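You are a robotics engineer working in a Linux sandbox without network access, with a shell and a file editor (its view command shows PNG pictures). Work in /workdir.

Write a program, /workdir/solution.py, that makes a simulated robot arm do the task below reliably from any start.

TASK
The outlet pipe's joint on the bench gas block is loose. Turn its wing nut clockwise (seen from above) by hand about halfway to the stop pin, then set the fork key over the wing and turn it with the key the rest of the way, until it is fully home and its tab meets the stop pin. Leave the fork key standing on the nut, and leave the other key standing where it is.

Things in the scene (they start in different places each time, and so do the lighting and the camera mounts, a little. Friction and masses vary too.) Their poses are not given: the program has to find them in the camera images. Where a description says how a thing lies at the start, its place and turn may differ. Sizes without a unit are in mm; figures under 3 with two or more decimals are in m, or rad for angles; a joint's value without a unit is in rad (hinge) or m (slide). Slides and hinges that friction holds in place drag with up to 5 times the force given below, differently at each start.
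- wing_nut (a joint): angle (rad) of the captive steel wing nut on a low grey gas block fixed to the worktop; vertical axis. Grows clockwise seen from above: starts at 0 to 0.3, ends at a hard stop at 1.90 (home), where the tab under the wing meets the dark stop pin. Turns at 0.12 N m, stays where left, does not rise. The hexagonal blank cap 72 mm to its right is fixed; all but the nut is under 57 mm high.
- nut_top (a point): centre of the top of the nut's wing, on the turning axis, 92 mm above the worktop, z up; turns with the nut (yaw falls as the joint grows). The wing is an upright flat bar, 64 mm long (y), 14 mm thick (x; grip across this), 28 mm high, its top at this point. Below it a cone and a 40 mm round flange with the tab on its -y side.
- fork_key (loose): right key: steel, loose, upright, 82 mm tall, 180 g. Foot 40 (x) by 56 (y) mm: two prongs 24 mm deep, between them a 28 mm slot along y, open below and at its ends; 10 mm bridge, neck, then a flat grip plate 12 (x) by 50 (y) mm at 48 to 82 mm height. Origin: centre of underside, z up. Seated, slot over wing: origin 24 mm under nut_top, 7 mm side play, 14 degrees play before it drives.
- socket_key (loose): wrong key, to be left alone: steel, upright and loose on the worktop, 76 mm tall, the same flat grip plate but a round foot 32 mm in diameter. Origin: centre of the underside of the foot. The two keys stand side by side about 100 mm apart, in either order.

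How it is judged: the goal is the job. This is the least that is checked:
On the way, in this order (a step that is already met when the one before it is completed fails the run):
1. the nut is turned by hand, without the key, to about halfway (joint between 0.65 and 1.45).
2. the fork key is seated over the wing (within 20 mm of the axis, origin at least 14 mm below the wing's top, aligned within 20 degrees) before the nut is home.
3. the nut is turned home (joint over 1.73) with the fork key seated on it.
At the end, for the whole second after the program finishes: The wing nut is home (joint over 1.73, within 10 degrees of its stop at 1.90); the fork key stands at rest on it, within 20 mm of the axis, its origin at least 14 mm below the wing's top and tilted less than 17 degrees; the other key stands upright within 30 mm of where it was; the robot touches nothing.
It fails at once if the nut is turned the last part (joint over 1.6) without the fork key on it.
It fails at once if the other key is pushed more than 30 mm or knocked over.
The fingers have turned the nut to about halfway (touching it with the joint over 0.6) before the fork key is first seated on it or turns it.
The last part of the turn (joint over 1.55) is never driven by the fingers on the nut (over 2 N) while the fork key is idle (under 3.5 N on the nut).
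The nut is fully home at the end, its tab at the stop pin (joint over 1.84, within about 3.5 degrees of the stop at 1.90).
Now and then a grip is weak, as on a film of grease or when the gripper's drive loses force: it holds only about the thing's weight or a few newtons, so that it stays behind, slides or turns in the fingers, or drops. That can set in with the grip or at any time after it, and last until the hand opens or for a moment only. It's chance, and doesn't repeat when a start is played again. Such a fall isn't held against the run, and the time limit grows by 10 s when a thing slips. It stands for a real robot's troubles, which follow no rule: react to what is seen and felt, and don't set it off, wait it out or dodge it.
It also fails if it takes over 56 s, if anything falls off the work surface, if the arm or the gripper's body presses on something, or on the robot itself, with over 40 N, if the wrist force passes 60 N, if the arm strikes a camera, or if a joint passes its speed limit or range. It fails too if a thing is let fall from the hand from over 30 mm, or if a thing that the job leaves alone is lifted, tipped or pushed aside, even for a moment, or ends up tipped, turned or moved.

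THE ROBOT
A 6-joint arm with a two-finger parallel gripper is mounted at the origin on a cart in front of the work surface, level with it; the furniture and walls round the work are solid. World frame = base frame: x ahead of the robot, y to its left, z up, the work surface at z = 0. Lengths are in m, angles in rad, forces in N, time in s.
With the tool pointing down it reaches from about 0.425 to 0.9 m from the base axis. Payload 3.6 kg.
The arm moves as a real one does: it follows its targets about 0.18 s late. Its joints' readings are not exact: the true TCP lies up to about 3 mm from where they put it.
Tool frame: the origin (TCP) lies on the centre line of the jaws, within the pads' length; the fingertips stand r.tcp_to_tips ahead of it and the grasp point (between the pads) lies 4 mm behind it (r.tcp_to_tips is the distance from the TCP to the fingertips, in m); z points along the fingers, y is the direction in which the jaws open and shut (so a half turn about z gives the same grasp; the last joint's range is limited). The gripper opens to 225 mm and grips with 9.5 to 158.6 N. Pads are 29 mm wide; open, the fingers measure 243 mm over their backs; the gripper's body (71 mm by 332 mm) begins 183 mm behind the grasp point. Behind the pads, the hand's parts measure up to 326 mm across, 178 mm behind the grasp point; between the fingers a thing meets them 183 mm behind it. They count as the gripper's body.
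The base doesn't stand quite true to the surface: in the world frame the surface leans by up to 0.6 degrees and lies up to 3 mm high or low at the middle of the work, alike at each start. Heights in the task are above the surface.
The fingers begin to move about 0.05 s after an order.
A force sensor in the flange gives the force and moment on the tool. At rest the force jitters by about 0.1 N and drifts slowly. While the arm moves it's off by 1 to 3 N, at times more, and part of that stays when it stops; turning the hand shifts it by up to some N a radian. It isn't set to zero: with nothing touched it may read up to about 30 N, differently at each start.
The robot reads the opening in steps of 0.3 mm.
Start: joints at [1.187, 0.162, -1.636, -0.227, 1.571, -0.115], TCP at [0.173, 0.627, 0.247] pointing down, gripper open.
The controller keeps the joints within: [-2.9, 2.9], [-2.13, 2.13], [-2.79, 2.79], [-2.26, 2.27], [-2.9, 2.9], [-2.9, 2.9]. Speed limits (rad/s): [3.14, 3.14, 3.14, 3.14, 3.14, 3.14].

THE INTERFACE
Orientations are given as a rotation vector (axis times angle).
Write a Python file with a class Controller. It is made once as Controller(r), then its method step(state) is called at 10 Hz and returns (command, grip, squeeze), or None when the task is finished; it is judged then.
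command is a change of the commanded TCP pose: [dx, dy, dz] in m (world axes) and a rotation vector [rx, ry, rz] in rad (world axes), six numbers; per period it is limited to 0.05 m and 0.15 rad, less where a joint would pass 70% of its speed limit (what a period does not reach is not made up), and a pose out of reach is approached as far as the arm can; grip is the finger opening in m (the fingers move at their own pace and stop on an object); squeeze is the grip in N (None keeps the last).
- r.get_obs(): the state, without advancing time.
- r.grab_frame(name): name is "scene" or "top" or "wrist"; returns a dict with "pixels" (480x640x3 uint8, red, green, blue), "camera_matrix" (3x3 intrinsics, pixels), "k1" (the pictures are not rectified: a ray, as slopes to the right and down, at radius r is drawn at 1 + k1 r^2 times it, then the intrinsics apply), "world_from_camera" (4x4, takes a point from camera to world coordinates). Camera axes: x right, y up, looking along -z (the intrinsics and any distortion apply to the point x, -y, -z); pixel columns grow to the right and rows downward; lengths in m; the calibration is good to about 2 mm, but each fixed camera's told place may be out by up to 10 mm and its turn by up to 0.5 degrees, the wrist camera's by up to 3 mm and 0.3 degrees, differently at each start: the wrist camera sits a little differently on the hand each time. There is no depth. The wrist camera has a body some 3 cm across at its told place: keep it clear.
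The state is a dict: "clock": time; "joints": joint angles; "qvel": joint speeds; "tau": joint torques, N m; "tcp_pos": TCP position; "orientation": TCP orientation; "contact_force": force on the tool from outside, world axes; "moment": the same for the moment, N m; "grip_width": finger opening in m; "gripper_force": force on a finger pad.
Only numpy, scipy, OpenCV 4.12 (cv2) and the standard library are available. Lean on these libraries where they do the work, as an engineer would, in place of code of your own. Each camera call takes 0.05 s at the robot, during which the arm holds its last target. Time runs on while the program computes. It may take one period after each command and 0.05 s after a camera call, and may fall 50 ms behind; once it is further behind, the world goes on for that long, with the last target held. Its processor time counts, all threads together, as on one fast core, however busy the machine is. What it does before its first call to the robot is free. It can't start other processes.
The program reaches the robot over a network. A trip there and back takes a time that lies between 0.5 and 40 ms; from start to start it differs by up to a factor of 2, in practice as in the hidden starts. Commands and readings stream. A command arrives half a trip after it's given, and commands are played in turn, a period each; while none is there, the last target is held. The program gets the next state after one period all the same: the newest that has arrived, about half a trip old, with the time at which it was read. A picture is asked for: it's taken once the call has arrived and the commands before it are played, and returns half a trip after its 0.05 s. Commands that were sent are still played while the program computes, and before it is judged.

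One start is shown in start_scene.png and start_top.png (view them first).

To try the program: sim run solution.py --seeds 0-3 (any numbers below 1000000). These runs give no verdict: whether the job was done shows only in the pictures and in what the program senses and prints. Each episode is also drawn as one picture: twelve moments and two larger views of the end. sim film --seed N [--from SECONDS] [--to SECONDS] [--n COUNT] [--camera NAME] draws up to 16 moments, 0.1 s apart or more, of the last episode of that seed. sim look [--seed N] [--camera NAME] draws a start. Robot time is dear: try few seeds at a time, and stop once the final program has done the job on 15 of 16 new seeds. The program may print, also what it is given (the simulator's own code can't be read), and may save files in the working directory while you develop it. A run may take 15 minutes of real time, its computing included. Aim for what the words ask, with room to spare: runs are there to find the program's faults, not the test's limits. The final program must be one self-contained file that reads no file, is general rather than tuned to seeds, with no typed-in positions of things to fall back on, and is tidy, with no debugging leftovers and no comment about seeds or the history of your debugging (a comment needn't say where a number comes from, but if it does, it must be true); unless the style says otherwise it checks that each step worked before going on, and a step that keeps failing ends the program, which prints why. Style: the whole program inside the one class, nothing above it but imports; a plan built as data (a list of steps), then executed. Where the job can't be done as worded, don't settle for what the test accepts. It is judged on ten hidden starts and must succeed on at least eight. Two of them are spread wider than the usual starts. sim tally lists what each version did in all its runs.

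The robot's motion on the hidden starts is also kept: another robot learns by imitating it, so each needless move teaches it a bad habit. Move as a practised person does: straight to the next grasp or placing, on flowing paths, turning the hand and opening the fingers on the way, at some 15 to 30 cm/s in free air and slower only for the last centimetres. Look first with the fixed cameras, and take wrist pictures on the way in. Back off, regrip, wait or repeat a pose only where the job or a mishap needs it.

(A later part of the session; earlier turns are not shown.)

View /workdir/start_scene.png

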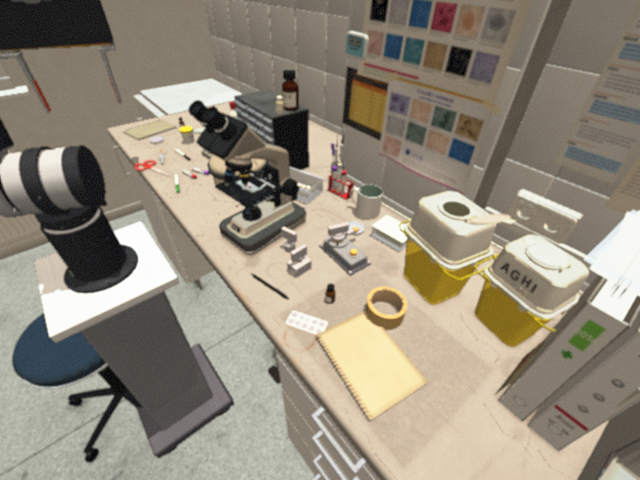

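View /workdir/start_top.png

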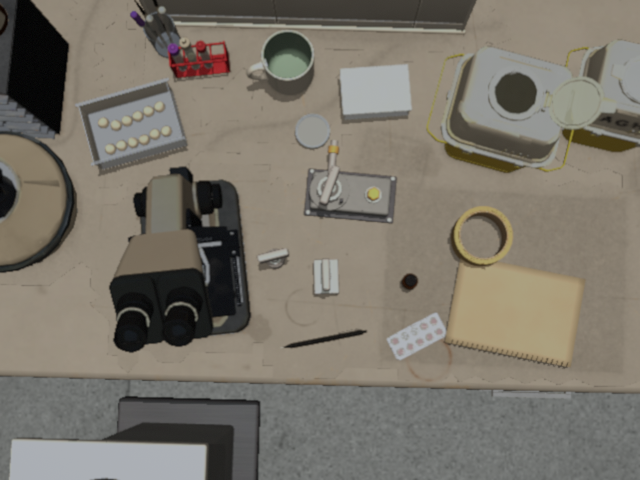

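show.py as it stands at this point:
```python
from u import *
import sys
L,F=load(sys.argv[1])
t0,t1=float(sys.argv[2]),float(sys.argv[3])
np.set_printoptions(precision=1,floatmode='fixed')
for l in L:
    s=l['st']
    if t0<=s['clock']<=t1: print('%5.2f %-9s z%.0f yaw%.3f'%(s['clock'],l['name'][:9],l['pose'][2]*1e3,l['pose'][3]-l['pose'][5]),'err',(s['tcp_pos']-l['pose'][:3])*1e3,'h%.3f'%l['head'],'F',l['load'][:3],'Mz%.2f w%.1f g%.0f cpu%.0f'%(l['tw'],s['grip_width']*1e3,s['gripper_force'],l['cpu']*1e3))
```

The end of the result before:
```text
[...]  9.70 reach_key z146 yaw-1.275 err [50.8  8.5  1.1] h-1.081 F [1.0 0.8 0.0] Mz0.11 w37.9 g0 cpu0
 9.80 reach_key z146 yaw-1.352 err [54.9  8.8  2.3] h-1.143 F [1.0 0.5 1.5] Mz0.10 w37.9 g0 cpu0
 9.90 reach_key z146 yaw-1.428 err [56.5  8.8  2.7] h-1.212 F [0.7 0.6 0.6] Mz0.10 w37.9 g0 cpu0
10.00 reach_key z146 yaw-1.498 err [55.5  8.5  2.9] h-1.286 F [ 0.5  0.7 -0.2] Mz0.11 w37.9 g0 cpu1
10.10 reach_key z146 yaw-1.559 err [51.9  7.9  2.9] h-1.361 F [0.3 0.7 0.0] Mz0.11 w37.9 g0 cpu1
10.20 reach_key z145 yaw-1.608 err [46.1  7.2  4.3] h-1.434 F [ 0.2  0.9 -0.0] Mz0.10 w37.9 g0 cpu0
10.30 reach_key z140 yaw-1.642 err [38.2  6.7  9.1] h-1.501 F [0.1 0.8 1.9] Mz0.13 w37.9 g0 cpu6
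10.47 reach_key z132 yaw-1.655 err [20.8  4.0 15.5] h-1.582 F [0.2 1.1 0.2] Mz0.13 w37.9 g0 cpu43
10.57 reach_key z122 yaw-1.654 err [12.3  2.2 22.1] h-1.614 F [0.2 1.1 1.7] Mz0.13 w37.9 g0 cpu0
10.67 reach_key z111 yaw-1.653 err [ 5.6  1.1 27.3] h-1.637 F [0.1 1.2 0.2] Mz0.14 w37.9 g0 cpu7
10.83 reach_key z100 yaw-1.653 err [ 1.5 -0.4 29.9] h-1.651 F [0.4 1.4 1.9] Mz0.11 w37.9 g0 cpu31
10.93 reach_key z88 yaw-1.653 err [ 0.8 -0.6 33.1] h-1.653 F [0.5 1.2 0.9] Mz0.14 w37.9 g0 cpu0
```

```bash
cd /workdir && cat u.py; python show.py 4995 14 56 | awk 'NR%2==0' | cut -c1-130; cat o.txt | cut -c1-250
```

```text
import numpy as np, pickle, cv2
from scipy.spatial.transform import Rotation as Ro
np.set_printoptions(precision=4,suppress=True,linewidth=160)
def proj(f,P):
    T=f['world_from_camera'];K=f['camera_matrix']
    c=(np.asarray(P,float)-T[:3,3])@T[:3,:3]
    x=c[...,0]/-c[...,2];y=c[...,1]/c[...,2]
    d=1+f['k1']*(x*x+y*y)
    return np.stack([K[0,0]*x*d+K[0,2],K[1,1]*y*d+K[1,2]],-1)
def ray(f,uv):
    K=f['camera_matrix'];T=f['world_from_camera']
    p=cv2.undistortPoints(np.array(uv,float).reshape(-1,1,2),K,np.array([f['k1'],0,0,0])).reshape(-1,2)
    d=np.c_[p[:,0],-p[:,1],-np.ones(len(p))]@T[:3,:3].T
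    return T[:3,3],d
def back(f,uv,z):
    o,d=ray(f,uv);return o+d*((z-o[2])/d[:,2])[:,None]
def tri(*a):
    A=np.zeros((3,3));b=np.zeros(3)
    for f,uv in a:
        o,d=ray(f,uv);d=d[0]/np.linalg.norm(d);M=np.eye(3)-np.outer(d,d);A+=M;b+=M@o
    return np.linalg.solve(A,b)
def crop(f,x0,y0,x1,y1,s):
    return cv2.resize(f['pixels'][y0:y1,x0:x1,::-1],None,fx=s,fy=s,interpolation=cv2.INTER_CUBIC)

def load(k):
    L=[];F=[];f=open(f'd/q{k}.pkl','rb')
    try:
        while 1:
            t,x=pickle.load(f);(L if t=='l' else F).append(x)
    except EOFError: return L,F
14.97 stand_key z282 yaw-1.229 err [  0.1   0.2 -11.3] h-1.229 F [-3.0  0.1 -2.3] Mz0.24 w107.8 g0 cpu0
15.17 stand_key z306 yaw-1.229 err [ -0.9   1.1 -32.0] h-1.229 F [-3.2  0.2 -4.7] Mz0.18 w83.1 g0 cpu0
15.37 stand_key z327 yaw-1.183 err [  3.7   0.7 -29.9] h-1.229 F [-2.9  0.0 -2.6] Mz0.23 w76.2 g0 cpu0
15.57 stand_key z330 yaw-1.068 err [ 10.6   1.0 -10.9] h-1.205 F [-2.9 -0.1 -2.8] Mz0.23 w75.9 g0 cpu0
15.77 stand_key z330 yaw-0.901 err [17.7  1.8  2.9] h-1.114 F [-3.4 -0.3 -3.3] Mz0.29 w75.9 g0 cpu1
15.97 stand_key z330 yaw-0.697 err [24.0  4.6  4.5] h-0.963 F [-3.9 -0.4 -4.0] Mz0.39 w75.9 g0 cpu1
16.17 stand_key z330 yaw-0.473 err [25.7  3.1  4.9] h-0.774 F [-4.5 -1.3 -5.9] Mz0.52 w75.9 g0 cpu0
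16.37 stand_key z330 yaw-0.245 err [26.7  3.0  4.8] h-0.559 F [-5.5 -2.2 -5.5] Mz0.72 w75.9 g0 cpu0
16.57 stand_key z330 yaw-0.029 err [25.4  2.9  4.2] h-0.333 F [-5.4 -3.7 -8.4] Mz0.97 w75.9 g0 cpu0
16.77 stand_key z330 yaw0.159 err [23.4  1.4  5.2] h-0.112 F [-7.1 -5.0 -4.2] Mz1.20 w75.9 g0 cpu0
16.97 stand_key z330 yaw0.303 err [18.5  1.6  3.0] h0.087 F [-7.4 -6.5 -3.7] Mz1.39 w75.9 g0 cpu0
17.17 stand_key z318 yaw0.386 err [11.0  3.2 13.5] h0.248 F [-7.0 -7.5 -5.2] Mz1.56 w75.9 g0 cpu0
17.37 stand_key z283 yaw0.400 err [ 3.9  2.4 43.2] h0.354 F [-8.1 -8.3 -4.3] Mz1.69 w75.9 g0 cpu0
17.57 stand_key z233 yaw0.400 err [ 1.5  0.5 70.6] h0.395 F [-8.3 -9.2 -3.0] Mz1.72 w75.9 g0 cpu4
17.83 stand_key z174 yaw0.397 err [ 1.8 -0.7 81.1] h0.402 F [-7.5 -9.0 -3.6] Mz1.72 w75.9 g0 cpu0
18.10 stand_key z115 yaw0.397 err [ 2.0 -1.3 74.6] h0.401 F [-7.3 -8.6 -4.9] Mz1.71 w75.9 g0 cpu19
18.30 stand_key z64 yaw0.398 err [ 2.8 -3.1 77.7] h0.401 F [-7.2 -8.8 -5.1] Mz1.70 w75.9 g0 cpu0
18.50 stand_key z28 yaw0.399 err [ 2.7 -3.3 60.1] h0.400 F [-6.6 -8.5 -6.5] Mz1.72 w75.9 g0 cpu0
18.70 stand_key z15 yaw0.399 err [ 2.5 -3.0 31.1] h0.400 F [-6.4 -8.5 -7.1] Mz1.70 w75.9 g0 cpu0
18.90 stand_key z15 yaw0.399 err [ 2.2 -2.6  9.3] h0.401 F [-6.9 -8.8 -5.7] Mz1.73 w75.9 g0 cpu0
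19.10 stand_key z15 yaw0.399 err [ 1.3 -1.0  3.1] h0.400 F [0.0 0.0 0.0] Mz-0.00 w75.9 g0 cpu0
19.30 stand_key z15 yaw0.399 err [ 0.4 -0.3  1.2] h0.399 F [ 0.1 -0.2  0.0] Mz-0.01 w62.3 g0 cpu0
19.50 stand_key z29 yaw0.399 err [  0.2  -0.1 -13.2] h0.399 F [-0.4  0.2  1.0] Mz0.02 w49.6 g22 cpu0
19.70 stand_key z66 yaw0.399 err [ -1.5   3.7 -45.5] h0.398 F [ 0.9  0.6 -2.3] Mz0.01 w49.9 g12 cpu0
19.90 stand_key z62 yaw0.399 err [  0.0   0.0 -14.8] h0.398 F [ 0.9  0.2 -1.9] Mz0.01 w33.2 g0 cpu0
20.10 recover_k z53 yaw0.399 err [ 0.9 -1.3 16.1] h0.398 F [-2.0 -1.1  4.0] Mz-0.00 w0.8 g0 cpu6
20.30 recover_k z87 yaw0.399 err [  0.4   0.1 -31.5] h0.398 F [-1.3  0.9  0.6] Mz0.02 w14.1 g0 cpu1
20.50 recover_k z142 yaw0.399 err [ -1.5   4.4 -71.6] h0.398 F [ 0.3  0.5 -1.9] Mz0.03 w40.7 g0 cpu0
20.70 recover_k z201 yaw0.399 err [ -0.9   2.9 -84.9] h0.398 F [ 0.6  0.3 -1.4] Mz0.04 w67.6 g0 cpu0
20.90 recover_k z249 yaw0.399 err [ -0.1   0.7 -75.5] h0.400 F [-0.5 -0.3  0.6] Mz0.02 w94.7 g0 cpu0
21.10 recover_k z270 yaw0.399 err [ -0.6  -0.4 -45.5] h0.402 F [-0.6 -0.4  2.9] Mz0.01 w109.7 g0 cpu0
21.30 recover_k z270 yaw0.399 err [ -1.0   0.4 -14.3] h0.403 F [2.2 0.3 0.4] Mz-0.01 w110.0 g0 cpu0
21.50 recover_k z270 yaw0.399 err [-1.4  0.9 -3.4] h0.403 F [ 4.2  1.4 -0.3] Mz-0.07 w110.0 g0 cpu0
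21.70 recover_k z270 yaw0.399 err [-1.6  1.0 -2.4] h0.403 F [ 5.9  2.1 -2.2] Mz-0.10 w110.0 g0 cpu0
23.43 stand_key z270 yaw0.352 err [-0.2 -0.0  0.5] h0.398 F [ 6.2  2.3 -3.3] Mz-0.11 w110.5 g0 cpu0
23.63 stand_key z270 yaw0.225 err [-1.0 -0.5  0.5] h0.369 F [ 6.3  2.0 -3.4] Mz-0.11 w111.1 g0 cpu0
23.83 stand_key z270 yaw0.038 err [-1.5 -1.0  0.5] h0.272 F [ 6.9  1.5 -4.3] Mz-0.16 w111.1 g0 cpu0
24.03 stand_key z270 yaw-0.188 err [-2.0 -1.3  0.5] h0.108 F [ 7.8  0.5 -2.6] Mz-0.28 w111.1 g0 cpu0
24.23 stand_key z270 yaw-0.435 err [-2.1 -1.5  0.4] h-0.102 F [ 8.7 -1.1 -3.8] Mz-0.44 w111.1 g0 cpu0
24.43 stand_key z270 yaw-0.681 err [-2.8 -2.3  0.5] h-0.339 F [ 9.5 -3.1 -2.8] Mz-0.65 w111.1 g0 cpu0
24.63 stand_key z270 yaw-0.907 err [-1.8 -0.7  0.4] h-0.580 F [ 9.8 -5.2 -3.2] Mz-0.87 w111.1 g0 cpu0
24.83 stand_key z270 yaw-1.092 err [-1.4 -0.1  0.2] h-0.812 F [ 9.6 -7.9 -1.4] Mz-1.06 w111.1 g0 cpu0
25.03 stand_key z265 yaw-1.217 err [-1.0  0.3  5.2] h-1.012 F [ 8.9 -9.8 -1.1] Mz-1.20 w111.1 g0 cpu0
25.23 stand_key z233 yaw-1.260 err [ 0.0  0.4 35.0] h-1.159 F [  7.9 -11.3  -0.9] Mz-1.31 w111.1 g0 cpu4
25.49 stand_key z182 yaw-1.257 err [ 1.0 -0.3 65.0] h-1.243 F [  7.6 -12.6   2.2] Mz-1.38 w111.1 g0 cpu0
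25.76 stand_key z122 yaw-1.255 err [ 0.7 -0.0 70.5] h-1.252 F [  7.3 -12.3   0.9] Mz-1.37 w111.1 g0 cpu21
25.96 stand_key z67 yaw-1.255 err [ 1.7 -1.1 79.3] h-1.252 F [  7.4 -12.1  -0.2] Mz-1.37 w111.1 g0 cpu0
26.16 stand_key z26 yaw-1.254 err [ 1.7 -1.1 63.4] h-1.252 F [  7.3 -12.1  -0.8] Mz-1.35 w111.1 g0 cpu0
26.36 stand_key z13 yaw-1.254 err [ 1.3 -0.7 30.9] h-1.252 F [  7.2 -11.5  -3.1] Mz-1.35 w111.1 g0 cpu0
26.56 stand_key z13 yaw-1.254 err [ 0.9 -0.2  6.8] h-1.252 F [  7.2 -11.7  -2.7] Mz-1.38 w111.1 g0 cpu0
26.76 stand_key z13 yaw-1.254 err [0.8 0.1 1.8] h-1.254 F [ 0.1 -0.0  0.5] Mz0.02 w108.9 g0 cpu0
26.96 stand_key z13 yaw-1.254 err [0.4 0.1 0.9] h-1.256 F [ 0.0 -0.0  0.7] Mz0.02 w84.2 g0 cpu0
27.16 stand_key z35 yaw-1.254 err [  0.4   0.0 -21.1] h-1.256 F [-0.1  0.3  3.0] Mz0.01 w82.3 g22 cpu0
27.36 stand_key z86 yaw-1.254 err [ -3.8   4.7 -66.2] h-1.256 F [-0.8  1.4 -7.4] Mz0.00 w82.3 g22 cpu0
27.56 stand_key z145 yaw-1.253 err [ -3.3   3.6 -84.2] h-1.256 F [ 0.0 -0.3 -2.1] Mz-0.02 w82.3 g22 cpu0
27.76 stand_key z189 yaw-1.243 err [ -7.4   4.2 -72.9] h-1.256 F [ 0.1 -0.6 -0.0] Mz-0.00 w82.3 g22 cpu0
27.96 stand_key z186 yaw-1.232 err [-10.2   2.9 -20.4] h-1.254 F [-0.3 -1.3  1.1] Mz0.00 w82.3 g22 cpu1
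28.16 stand_key z149 yaw-1.229 err [-5.4  1.1 36.2] h-1.243 F [ 0.4 -1.6  3.9] Mz0.02 w82.3 g22 cpu0
28.36 stand_key z102 yaw-1.229 err [ 1.2 -1.6 65.4] h-1.235 F [ 0.1 -0.5  0.5] Mz0.04 w82.3 g22 cpu0
28.56 stand_key z56 yaw-1.229 err [ 2.0 -1.8 67.4] h-1.233 F [-0.2 -0.1 -1.5] Mz0.04 w82.3 g22 cpu0
28.76 stand_key z26 yaw-1.229 err [ 2.0 -1.8 51.3] h-1.233 F [-0.2  0.1 -3.0] Mz0.02 w82.3 g22 cpu1
28.96 stand_key z21 yaw-1.229 err [ 1.7 -1.5 20.8] h-1.233 F [-0.2  0.2 -3.8] Mz0.02 w82.3 g22 cpu0
29.16 stand_key z18 yaw-1.229 err [ 1.1 -0.9  8.0] h-1.233 F [-0.2  0.1 -2.9] Mz0.03 w82.3 g22 cpu0
29.36 stand_key z15 yaw-1.229 err [ 0.7 -0.2  5.7] h-1.230 F [-0.2 -0.2 -1.7] Mz0.03 w82.3 g22 cpu0
29.56 stand_key z12 yaw-1.229 err [0.4 0.2 5.0] h-1.229 F [-0.2 -0.2 -1.6] Mz0.02 w82.3 g22 cpu0
29.76 stand_key z9 yaw-1.229 err [0.2 0.2 4.7] h-1.229 F [-1.0  0.0  3.5] Mz0.01 w82.3 g22 cpu0
29.96 stand_key z13 yaw-1.229 err [ 0.7 -0.8 -0.2] h-1.229 F [-5.8  4.0 31.6] Mz-0.12 w82.5 g22 cpu1
30.16 stand_key z13 yaw-1.229 err [ 0.6 -0.6 -0.4] h-1.229 F [-1.3  1.2 -3.6] Mz0.04 w84.8 g0 cpu0
30.57 stand_key z27 yaw-1.229 err [ -1.1   1.8 -14.8] h-1.228 F [ 0.0 -0.3  0.9] Mz0.03 w106.1 g0 cpu0
30.77 stand_key z64 yaw-1.229 err [ -1.7   2.5 -45.6] h-1.229 F [-0.2  0.3 -2.6] Mz0.01 w81.4 g0 cpu0
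30.97 stand_key z115 yaw-1.229 err [ -0.5   1.2 -67.5] h-1.228 F [-0.1 -0.0 -0.7] Mz0.02 w76.2 g0 cpu0
31.17 stand_key z174 yaw-1.229 err [  0.0   0.6 -80.8] h-1.229 F [ 0.0 -0.4  0.9] Mz0.01 w75.9 g0 cpu0
31.37 stand_key z233 yaw-1.216 err [  0.7   0.0 -83.5] h-1.228 F [ 0.0 -0.5  1.1] Mz0.02 w75.9 g0 cpu0
31.57 stand_key z283 yaw-1.148 err [  1.7  -0.2 -75.4] h-1.223 F [-0.2 -0.1 -0.4] Mz0.04 w75.9 g0 cpu0
31.77 stand_key z318 yaw-1.033 err [  2.6   0.2 -56.8] h-1.174 F [-0.5  0.2 -0.6] Mz0.06 w75.9 g0 cpu0
31.97 stand_key z330 yaw-0.880 err [  3.2   0.6 -27.6] h-1.077 F [-1.0  0.2  0.3] Mz0.11 w75.9 g0 cpu0
32.17 stand_key z330 yaw-0.702 err [ 4.0  0.6 -2.8] h-0.940 F [-2.3  0.9 -2.2] Mz0.22 w75.9 g0 cpu0
32.37 stand_key z330 yaw-0.510 err [4.5 0.7 1.7] h-0.772 F [-3.5  0.8 -5.1] Mz0.35 w75.9 g0 cpu0
32.57 stand_key z330 yaw-0.313 err [4.9 1.1 2.3] h-0.581 F [-4.8  0.3 -6.1] Mz0.50 w75.9 g0 cpu0
32.77 stand_key z330 yaw-0.124 err [5.0 1.5 2.2] h-0.386 F [-5.6 -1.0 -9.5] Mz0.70 w75.9 g0 cpu0
32.97 stand_key z330 yaw0.047 err [4.4 1.7 1.7] h-0.194 F [-6.6 -2.0 -8.6] Mz0.88 w75.9 g0 cpu0
33.17 stand_key z330 yaw0.188 err [3.6 1.8 1.1] h-0.016 F [-6.8 -3.4 -9.9] Mz1.07 w75.9 g0 cpu0
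33.37 stand_key z329 yaw0.289 err [ 4.0 -0.5  4.1] h0.137 F [-7.9 -4.9 -8.2] Mz1.30 w75.9 g0 cpu0
33.57 stand_key z311 yaw0.338 err [ 1.3  2.6 19.8] h0.253 F [-8.2 -5.7 -8.6] Mz1.42 w75.9 g0 cpu0
33.77 stand_key z271 yaw0.342 err [ 1.4  0.6 52.5] h0.322 F [-9.0 -6.8 -5.9] Mz1.49 w75.9 g0 cpu0
33.97 stand_key z217 yaw0.342 err [ 1.2 -0.0 73.3] h0.342 F [-8.9 -6.7 -7.3] Mz1.53 w75.9 g0 cpu5
34.23 stand_key z157 yaw0.336 err [ 2.3  0.5 80.7] h0.345 F [-8.9 -6.7 -6.7] Mz1.54 w75.9 g0 cpu0
34.49 stand_key z100 yaw0.334 err [ 2.2 -0.4 72.3] h0.343 F [-8.3 -6.2 -8.9] Mz1.51 w75.9 g0 cpu17
34.69 stand_key z52 yaw0.333 err [ 2.8 -2.3 71.5] h0.342 F [-8.0 -6.3 -9.4] Mz1.52 w75.9 g0 cpu0
34.89 stand_key z22 yaw0.332 err [ 2.6 -2.5 51.0] h0.342 F [ -7.7  -6.3 -10.1] Mz1.55 w75.9 g0 cpu0
35.09 stand_key z15 yaw0.332 err [ 2.2 -2.0 20.7] h0.341 F [ -6.9  -6.0 -11.9] Mz1.54 w75.9 g0 cpu0
35.29 stand_key z15 yaw0.332 err [ 1.7 -1.5  4.8] h0.340 F [ -7.6  -6.3 -10.3] Mz1.53 w75.9 g0 cpu0
35.49 stand_key z15 yaw0.332 err [ 0.9 -0.5  1.6] h0.336 F [ 0.3 -0.0 -0.3] Mz-0.04 w73.7 g0 cpu0
35.69 stand_key z19 yaw0.332 err [ 0.3 -0.1 -2.9] h0.333 F [ 0.7 -0.5  0.7] Mz-0.09 w49.6 g29 cpu0
35.89 stand_key z45 yaw0.332 err [  0.0   0.2 -28.6] h0.332 F [ 0.1 -0.3 -3.3] Mz-0.02 w49.6 g22 cpu0
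36.09 stand_key z90 yaw0.332 err [ -2.2   5.2 -59.5] h0.332 F [ 0.8  0.3 -4.8] Mz0.01 w49.6 g22 cpu0
36.29 stand_key z147 yaw0.332 err [ -1.8   4.3 -78.5] h0.332 F [ 0.4 -0.1 -3.5] Mz-0.01 w49.6 g22 cpu0
36.49 stand_key z206 yaw0.331 err [ -1.2   3.0 -87.2] h0.332 F [ 0.3 -0.0 -3.2] Mz0.01 w49.6 g22 cpu0
36.69 stand_key z262 yaw0.309 err [ -1.0   1.9 -84.8] h0.332 F [ 0.4 -0.1 -3.0] Mz0.00 w49.6 g22 cpu0
36.89 stand_key z305 yaw0.255 err [ -1.1   0.0 -70.2] h0.313 F [-0.4 -0.5 -1.6] Mz-0.01 w49.6 g22 cpu0
37.09 stand_key z328 yaw0.173 err [ -1.9  -0.6 -45.9] h0.270 F [ 0.8 -0.2 -2.5] Mz-0.05 w49.6 g22 cpu0
37.29 stand_key z330 yaw0.066 err [ -2.3  -0.5 -17.2] h0.200 F [ 0.5 -0.3 -0.2] Mz-0.09 w49.6 g22 cpu0
37.49 stand_key z330 yaw-0.063 err [ -4.2   2.2 -10.6] h0.103 F [ 2.6 -0.2 -3.5] Mz-0.18 w49.6 g22 cpu0
37.69 stand_key z330 yaw-0.212 err [-4.9  2.4 -8.8] h-0.017 F [ 4.0 -0.6 -4.4] Mz-0.27 w49.6 g22 cpu0
37.89 stand_key z330 yaw-0.377 err [-3.7  0.2 -2.8] h-0.158 F [ 5.1 -1.3 -3.7] Mz-0.41 w49.6 g22 cpu0
38.09 stand_key z330 yaw-0.555 err [-4.0  0.1 -3.0] h-0.317 F [ 6.2 -2.0 -5.8] Mz-0.53 w49.6 g22 cpu0
38.29 stand_key z330 yaw-0.744 err [-4.0 -0.2 -2.8] h-0.491 F [ 6.9 -3.3 -5.2] Mz-0.67 w49.6 g22 cpu0
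38.49 stand_key z330 yaw-0.940 err [-3.9 -0.4 -2.6] h-0.676 F [ 7.5 -4.9 -5.2] Mz-0.85 w49.6 g22 cpu0
38.69 stand_key z330 yaw-1.140 err [-4.4 -1.1 -2.4] h-0.867 F [ 7.2 -7.3 -3.8] Mz-1.03 w49.6 g22 cpu0
38.89 stand_key z330 yaw-1.342 err [-3.4  0.3 -2.2] h-1.062 F [ 7.7 -8.8 -3.8] Mz-1.16 w49.6 g22 cpu0
39.09 stand_key z330 yaw-1.542 err [-3.4  0.6 -2.2] h-1.263 F [  7.2 -11.7  -2.1] Mz-1.35 w49.6 g22 cpu0
39.29 stand_key z330 yaw-1.737 err [-3.6  0.8 -2.3] h-1.463 F [  5.7 -14.5  -1.6] Mz-1.49 w49.6 g22 cpu0
39.49 stand_key z330 yaw-1.925 err [-3.6  0.9 -2.1] h-1.661 F [  3.3 -15.5  -4.9] Mz-1.66 w49.6 g22 cpu0
39.69 stand_key z330 yaw-2.103 err [-2.0 -1.4 -2.1] h-1.852 F [  0.8 -18.7  -3.3] Mz-1.78 w49.6 g22 cpu0
39.89 stand_key z330 yaw-2.267 err [-2.9  0.5 -3.1] h-2.034 F [ -2.3 -18.8  -4.8] Mz-1.92 w49.6 g22 cpu0
40.09 stand_key z330 yaw-2.414 err [-2.5  0.3 -2.8] h-2.203 F [ -5.4 -18.5  -6.4] Mz-2.07 w49.6 g22 cpu0
40.29 stand_key z330 yaw-2.542 err [-2.1  0.1 -2.6] h-2.357 F [ -7.8 -17.3  -8.2] Mz-2.16 w49.6 g22 cpu0
40.49 stand_key z330 yaw-2.648 err [-1.8  0.0 -2.5] h-2.492 F [ -9.0 -15.5 -10.4] Mz-2.35 w49.6 g22 cpu1
40.69 stand_key z330 yaw-2.728 err [-1.4  0.1 -2.6] h-2.606 F [ -9.2 -13.5 -12.3] Mz-2.48 w49.6 g22 cpu0
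40.89 stand_key z327 yaw-2.779 err [-1.1  0.2  0.0] h-2.696 F [-10.4 -12.7 -12.9] Mz-2.62 w49.6 g22 cpu0
41.09 stand_key z299 yaw-2.800 err [-0.6  0.3 26.1] h-2.758 F [-10.6 -11.7 -12.9] Mz-2.68 w49.6 g22 cpu0
41.29 stand_key z251 yaw-2.800 err [-0.3  0.3 58.6] h-2.791 F [ -9.7 -10.6 -13.4] Mz-2.80 w49.6 g22 cpu0
41.49 stand_key z192 yaw-2.800 err [-0.0 -0.5 77.7] h-2.798 F [ -8.9 -10.4 -14.7] Mz-2.75 w49.6 g22 cpu0
41.69 stand_key z134 yaw-2.800 err [ 0.1 -1.2 79.8] h-2.799 F [ -9.5 -10.7 -14.7] Mz-2.81 w49.6 g22 cpu0
41.89 stand_key z90 yaw-2.800 err [ 0.1 -1.3 66.8] h-2.799 F [ -8.9 -10.5 -15.4] Mz-2.80 w49.6 g22 cpu0
42.09 stand_key z68 yaw-2.800 err [-0.1 -0.7 38.7] h-2.799 F [ -9.3 -10.7 -15.5] Mz-2.79 w49.6 g22 cpu0
42.29 stand_key z66 yaw-2.800 err [-0.3  0.2 10.7] h-2.799 F [ -9.2 -10.6 -15.9] Mz-2.83 w49.6 g22 cpu0
42.49 stand_key z63 yaw-2.800 err [-0.1  0.1  5.5] h-2.800 F [ -9.2 -10.6 -14.9] Mz-2.80 w49.6 g22 cpu1
42.69 stand_key z60 yaw-2.800 err [0.0 0.1 4.9] h-2.800 F [ -9.2 -10.6 -15.0] Mz-2.81 w49.6 g22 cpu0
42.89 stand_key z57 yaw-2.800 err [0.0 0.1 4.7] h-2.800 F [ -8.9 -10.4 -15.2] Mz-2.80 w49.6 g22 cpu0
43.09 stand_key z54 yaw-2.800 err [ 0.7 -0.2  5.7] h-2.801 F [-10.7  -9.5  -7.2] Mz-3.08 w49.6 g22 cpu0
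43.29 stand_key z60 yaw-2.800 err [ 0.6 -0.4 -0.1] h-2.803 F [-12.2  -8.2   2.1] Mz-3.40 w49.6 g22 cpu0
43.49 stand_key z60 yaw-2.800 err [ 0.5 -0.4  0.0] h-2.804 F [ -8.5 -10.6 -13.4] Mz-2.87 w51.8 g0 cpu0
43.69 reach_key z77 yaw-2.800 err [ -0.6   0.6 -17.6] h-2.803 F [ -9.3 -10.3 -13.1] Mz-2.81 w71.5 g0 cpu0
43.89 reach_key z113 yaw-2.800 err [ -1.1   2.0 -43.1] h-2.802 F [ -7.6 -10.8 -16.4] Mz-2.76 w49.9 g21 cpu0
44.09 reach_key z142 yaw-2.760 err [ -0.6   1.8 -43.8] h-2.802 F [ -9.3 -10.3 -15.2] Mz-2.87 w49.9 g22 cpu0
44.29 reach_key z147 yaw-2.660 err [  0.1   1.3 -18.4] h-2.781 F [ -9.8 -10.8 -13.9] Mz-2.79 w49.9 g22 cpu0
44.49 reach_key z147 yaw-2.514 err [ 0.6  1.3 -5.3] h-2.705 F [ -9.9 -12.0 -13.2] Mz-2.67 w49.9 g22 cpu0
44.69 reach_key z147 yaw-2.334 err [ 1.1  1.0 -1.1] h-2.578 F [ -9.1 -13.9 -11.7] Mz-2.48 w49.9 g22 cpu0
44.89 reach_key z147 yaw-2.134 err [1.4 1.0 0.7] h-2.413 F [ -8.6 -16.7  -9.0] Mz-2.27 w49.9 g22 cpu0
45.09 reach_key z147 yaw-1.926 err [1.3 1.5 1.2] h-2.221 F [ -5.4 -18.0  -7.3] Mz-2.07 w49.9 g22 cpu0
45.29 reach_key z147 yaw-1.723 err [1.0 2.0 1.6] h-2.016 F [ -2.0 -18.7  -5.3] Mz-1.93 w49.9 g22 cpu0
45.49 reach_key z147 yaw-1.540 err [0.6 2.2 1.8] h-1.812 F [  1.3 -18.2  -3.3] Mz-1.77 w49.9 g22 cpu1
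45.69 reach_key z147 yaw-1.388 err [-1.2  4.3  0.6] h-1.622 F [  3.9 -16.4  -2.1] Mz-1.65 w49.9 g22 cpu0
45.89 reach_key z146 yaw-1.280 err [-0.0  1.8  0.9] h-1.458 F [  6.4 -16.1   0.5] Mz-1.48 w49.9 g22 cpu0
46.16 reach_key z135 yaw-1.231 err [ 0.0  0.7 11.8] h-1.310 F [  7.2 -12.9  -1.8] Mz-1.39 w49.9 g22 cpu16
46.36 reach_key z115 yaw-1.229 err [ 0.1  0.2 24.6] h-1.252 F [  7.8 -12.2  -2.2] Mz-1.35 w49.9 g22 cpu4
46.62 reach_key z132 yaw-1.229 err [ 0.3 -0.3 -5.5] h-1.231 F [  7.4 -11.2  -5.9] Mz-1.36 w49.9 g22 cpu0
46.82 recover_k z137 yaw-1.229 err [ -1.4   1.9 -10.3] h-1.230 F [  7.5 -11.6  -2.8] Mz-1.36 w49.9 g22 cpu0
47.02 recover_k z145 yaw-1.229 err [ -0.9   1.4 -13.3] h-1.229 F [  7.4 -11.5  -4.0] Mz-1.36 w49.9 g22 cpu0
47.22 recover_k z154 yaw-1.229 err [ -0.0   0.5 -12.1] h-1.229 F [  7.4 -11.5  -3.5] Mz-1.34 w49.9 g22 cpu24
47.48 recover_k z195 yaw-1.229 err [  0.0   0.4 -44.4] h-1.229 F [  7.4 -11.6  -2.7] Mz-1.34 w63.4 g0 cpu0
47.68 recover_k z246 yaw-1.229 err [  0.3   0.1 -65.3] h-1.229 F [  7.3 -11.3  -3.4] Mz-1.33 w90.0 g0 cpu0
47.88 recover_k z270 yaw-1.229 err [  0.5  -0.6 -42.9] h-1.224 F [  7.6 -12.2  -0.9] Mz-1.35 w109.1 g0 cpu0
48.08 recover_k z270 yaw-1.229 err [ 1.4 -1.4 -4.5] h-1.220 F [  7.1 -11.0   1.6] Mz-1.30 w110.0 g0 cpu0
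48.28 stand_key z273 yaw-1.229 err [ 1.7 -1.2  1.1] h-1.219 F [ 6.0 -8.7 -1.4] Mz-1.24 w110.0 g0 cpu1124
49.88 stand_key z294 yaw-1.229 err [  0.1   0.3 -22.8] h-1.229 F [ 6.0 -8.9 -2.4] Mz-1.24 w96.4 g0 cpu0
50.08 stand_key z318 yaw-1.219 err [ -0.6   0.8 -33.5] h-1.229 F [ 5.8 -8.7 -3.1] Mz-1.23 w82.3 g0 cpu0
50.27 stand_key z330 yaw-1.158 err [ -0.7  -0.4 -21.5] h-1.229 F [ 5.7 -8.7 -2.9] Mz-1.22 w82.0 g0 cpu0
50.48 stand_key z330 yaw-1.047 err [-1.5 -1.0 -4.2] h-1.184 F [ 5.9 -8.4 -2.0] Mz-1.19 w82.0 g0 cpu0
50.67 stand_key z330 yaw-0.895 err [-2.1 -1.5  3.0] h-1.092 F [ 6.4 -7.8 -1.1] Mz-1.15 w82.0 g0 cpu0
50.88 stand_key z330 yaw-0.708 err [-2.6 -2.3  4.1] h-0.956 F [ 6.8 -6.8 -2.9] Mz-1.04 w82.0 g0 cpu0
51.08 stand_key z330 yaw-0.494 err [-3.9 -3.5  4.2] h-0.781 F [ 7.1 -5.6 -3.5] Mz-0.94 w82.0 g0 cpu0
51.27 stand_key z330 yaw-0.261 err [-3.0 -1.9  4.2] h-0.575 F [ 7.2 -4.0 -2.8] Mz-0.76 w82.0 g0 cpu0
51.48 stand_key z330 yaw-0.017 err [-3.1 -1.9  4.1] h-0.350 F [ 6.9 -2.3 -3.3] Mz-0.56 w82.0 g0 cpu0
51.67 stand_key z330 yaw0.232 err [-3.4 -1.8  3.8] h-0.109 F [ 5.7 -0.8 -1.3] Mz-0.37 w82.0 g0 cpu0
51.88 stand_key z330 yaw0.478 err [-3.7 -1.5  4.0] h0.138 F [ 4.5  0.8 -2.8] Mz-0.18 w82.0 g0 cpu0
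52.08 stand_key z330 yaw0.713 err [-4.2 -0.6  4.0] h0.386 F [2.2 1.0 0.8] Mz-0.03 w82.0 g0 cpu0
52.27 stand_key z330 yaw0.929 err [-4.0 -0.4  3.8] h0.625 F [0.7 1.0 0.6] Mz0.12 w82.0 g0 cpu0
52.48 stand_key z330 yaw1.120 err [-3.5 -0.3  3.8] h0.849 F [-1.1  0.0  2.3] Mz0.20 w82.0 g0 cpu0
52.67 stand_key z330 yaw1.277 err [-3.4 -0.7  3.9] h1.048 F [-2.1 -0.8  2.1] Mz0.22 w82.0 g0 cpu0
52.88 stand_key z330 yaw1.393 err [-2.1 -0.9  4.9] h1.213 F [-3.0 -2.6  3.9] Mz0.24 w82.0 g0 cpu0
53.08 stand_key z321 yaw1.461 err [-1.5 -0.5 14.3] h1.344 F [-3.5 -4.3  5.4] Mz0.22 w82.0 g0 cpu0
53.27 stand_key z287 yaw1.476 err [-0.4  0.1 42.6] h1.430 F [-3.6 -5.4  7.3] Mz0.22 w82.0 g0 cpu0
53.48 stand_key z237 yaw1.476 err [ 0.6 -0.4 68.9] h1.467 F [-3.5 -6.0  7.2] Mz0.21 w82.0 g0 cpu4
53.73 stand_key z178 yaw1.476 err [ 0.6 -0.1 80.7] h1.474 F [-3.6 -5.9  7.3] Mz0.19 w82.0 g0 cpu0
54.00 stand_key z119 yaw1.477 err [ 1.0 -0.8 74.5] h1.474 F [-3.7 -5.1  5.6] Mz0.21 w82.0 g0 cpu20
54.20 stand_key z69 yaw1.478 err [ 2.1 -2.4 77.3] h1.475 F [-3.4 -5.0  5.1] Mz0.20 w82.0 g0 cpu0
54.40 stand_key z35 yaw1.479 err [ 1.9 -2.8 58.7] h1.476 F [-3.5 -4.9  4.5] Mz0.18 w82.0 g0 cpu0
54.60 stand_key z25 yaw1.480 err [ 1.9 -2.3 28.3] h1.477 F [-3.4 -4.4  3.0] Mz0.21 w82.0 g0 cpu0
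seed 2: ran (19.3 s, 0.13 s of it while the program computed)
  peaks (forces smoothed over 0.04 s; joint_speed as a share of its limit): {'wrist_N': 8.81, 'joint_speed': 0.39}
  printed:
    LOG 3640
    pads [ 0.0019 -0.0003  0.0004] 0.9526663624302021
    survey [ 0.5561 -0.3595 -0.2072  0.15  ] [ 0.4193 -0.3196  1.6013] [ 0.2903 -0.3453  2.6189] [ 0.4586 -0.1305  0.1343] 0.9720090884865649 0.9220194194555168
    nut option (np.float64(0.12217304763960307), 0.38, 1.1) 0.03490676179696991
    nut 5.025 [ 0.5457 -0.3624 -0.198   0.2262 -0.0002] 0.9325355949503613
    nut 5.7917 [ 0.5456 -0.3623 -0.1976  0.2235 -0.0006] 0.9202468025377244
    turned [ 0.5456 -0.3623 -0.1976  1.    ] 0.0
    hold {'grip': np.float64(-3.141592653589793), 'lean': np.float64(0.17453292519943295), 'seat': 1.5707963267948966, 'width': 0.05, 'extra': 0, 'cost': np.float64(2.203632501921255)} 0.01781613425186101
    key 9.7583 [ 0.4088 -0.3224  1.6013] [ 0.409  -0.3241  1.6168] 0.8883551027002531
    key 10.125 [ 0.409  -0.3241  1.6168] [ 0.4092 -0.3239  1.6007] 0.8959058042819426
    home 0.005217760150399542 0.7135651543215933 0.2156082156602156
    on nut [ 0.0028  0.0006 -0.0195] 1426 0.9971949509116409
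    Done: the nut is at its stop, with the fork key standing on it.
seed 3: ran (18.68 s, 0.13 s of it while the program computed)
  peaks (forces smoothed over 0.04 s; joint_speed as a share of its limit): {'wrist_N': 13.48, 'joint_speed': 0.39}
  printed:
    LOG 3705
    pads [-0.0002  0.0004  0.0021] 0.9666149059715791
    survey [ 0.5792 -0.3199  0.0378  0.15  ] [ 0.4703 -0.486   2.9465] [ 0.4239 -0.2991 -0.1467] [ 0.4521 -0.141   0.1317] 0.9750897298275243 0.9248053266096531
    nut option (np.float64(0.12217304763960307), 0.38, 1.1) 0.03163857159289627
    nut 4.9167 [ 0.577  -0.3096  0.0469  0.1832 -0.0012] 0.9153480604314561
    nut 5.6833 [ 0.5766 -0.3107  0.0511  0.1618 -0.0016] 0.9010524061985575
    turned [ 0.5766 -0.3107  0.0511  1.    ] 0.0
    hold {'grip': np.float64(-4.71238898038469), 'lean': np.float64(0.17453292519943295), 'seat': 0.0, 'width': 0.012, 'extra': 0, 'cost': np.float64(1.0677625925075542)} 0.01114091318054703
    key 10.15 [ 0.4676 -0.4767  2.9465] [ 0.4689 -0.4775  2.9493] 0.8991252441855795
    key 10.5167 [ 0.4689 -0.4775  2.9493] [ 0.4682 -0.4781  2.9518] 0.9011187670876499
    home -0.01707466858153195 0.902782188906292 0.292451778392646
    on nut [0.002  0.0005 0.0004] 1223 0.9942763695829926
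    Done: the nut is at its stop, with the fork key standing on it.
seed 4: ran (13.35 s, 0.15 s of it while the program computed)
  peaks (forces smoothed over 0.04 s; joint_speed as a share of its limit): {'wrist_N': 7.78, 'joint_speed': 0.39}
  printed:
    LOG 3761
    pads [-0.0008  0.0001 -0.0013] 0.962847107818815
    survey [ 0.604  -0.2991 -0.2226  0.15  ] [ 0.3892 -0.3471  0.2728] [ 0.4335 -0.2819  0.1555] [ 0.4451 -0.1325  0.134 ] 0.9703277280019649 0.9236385609423536
    nut option (np.float64(0.12217304763960307), 0.38, 1.1) 0.04399481865766756
    nut 4.7333 [ 0.6118 -0.2997 -0.1994  0.2341 -0.0034] 0.9460545375642481
    nut 5.5 [ 0.6108 -0.3002 -0.1979  0.2454 -0.0033] 0.9520465825291492
    turned [ 0.6108 -0.3002 -0.1979  1.    ] 0.0
    hold {'grip': np.float64(-1.5707963267948966), 'lean': np.float64(0.5934119456780721), 'seat': 0.0, 'width': 0.012, 'extra': 0, 'cost': np.float64(1.498761477462947)} 0.008075638098300579
    key 9.6667 [ 0.396  -0.3483  0.2728] [ 0.3974 -0.3512  0.2838] 0.9047317022954938
    key 10.0333 [ 0.3974 -0.3512  0.2838] [ 0.3971 -0.35    0.2855] 0.9234980377650632
    11.9 s, seat the key: the key slipped from the fingers
    Giving up at 'seat the key': the key slipped from the fingers
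seed 2 drawn, picture: /workdir/pics/film_16_2.png
seed 3 drawn, picture: /workdir/pics/film_16_3.png
seed 4 drawn, picture: /workdir/pics/film_16_4.png
3 run
```

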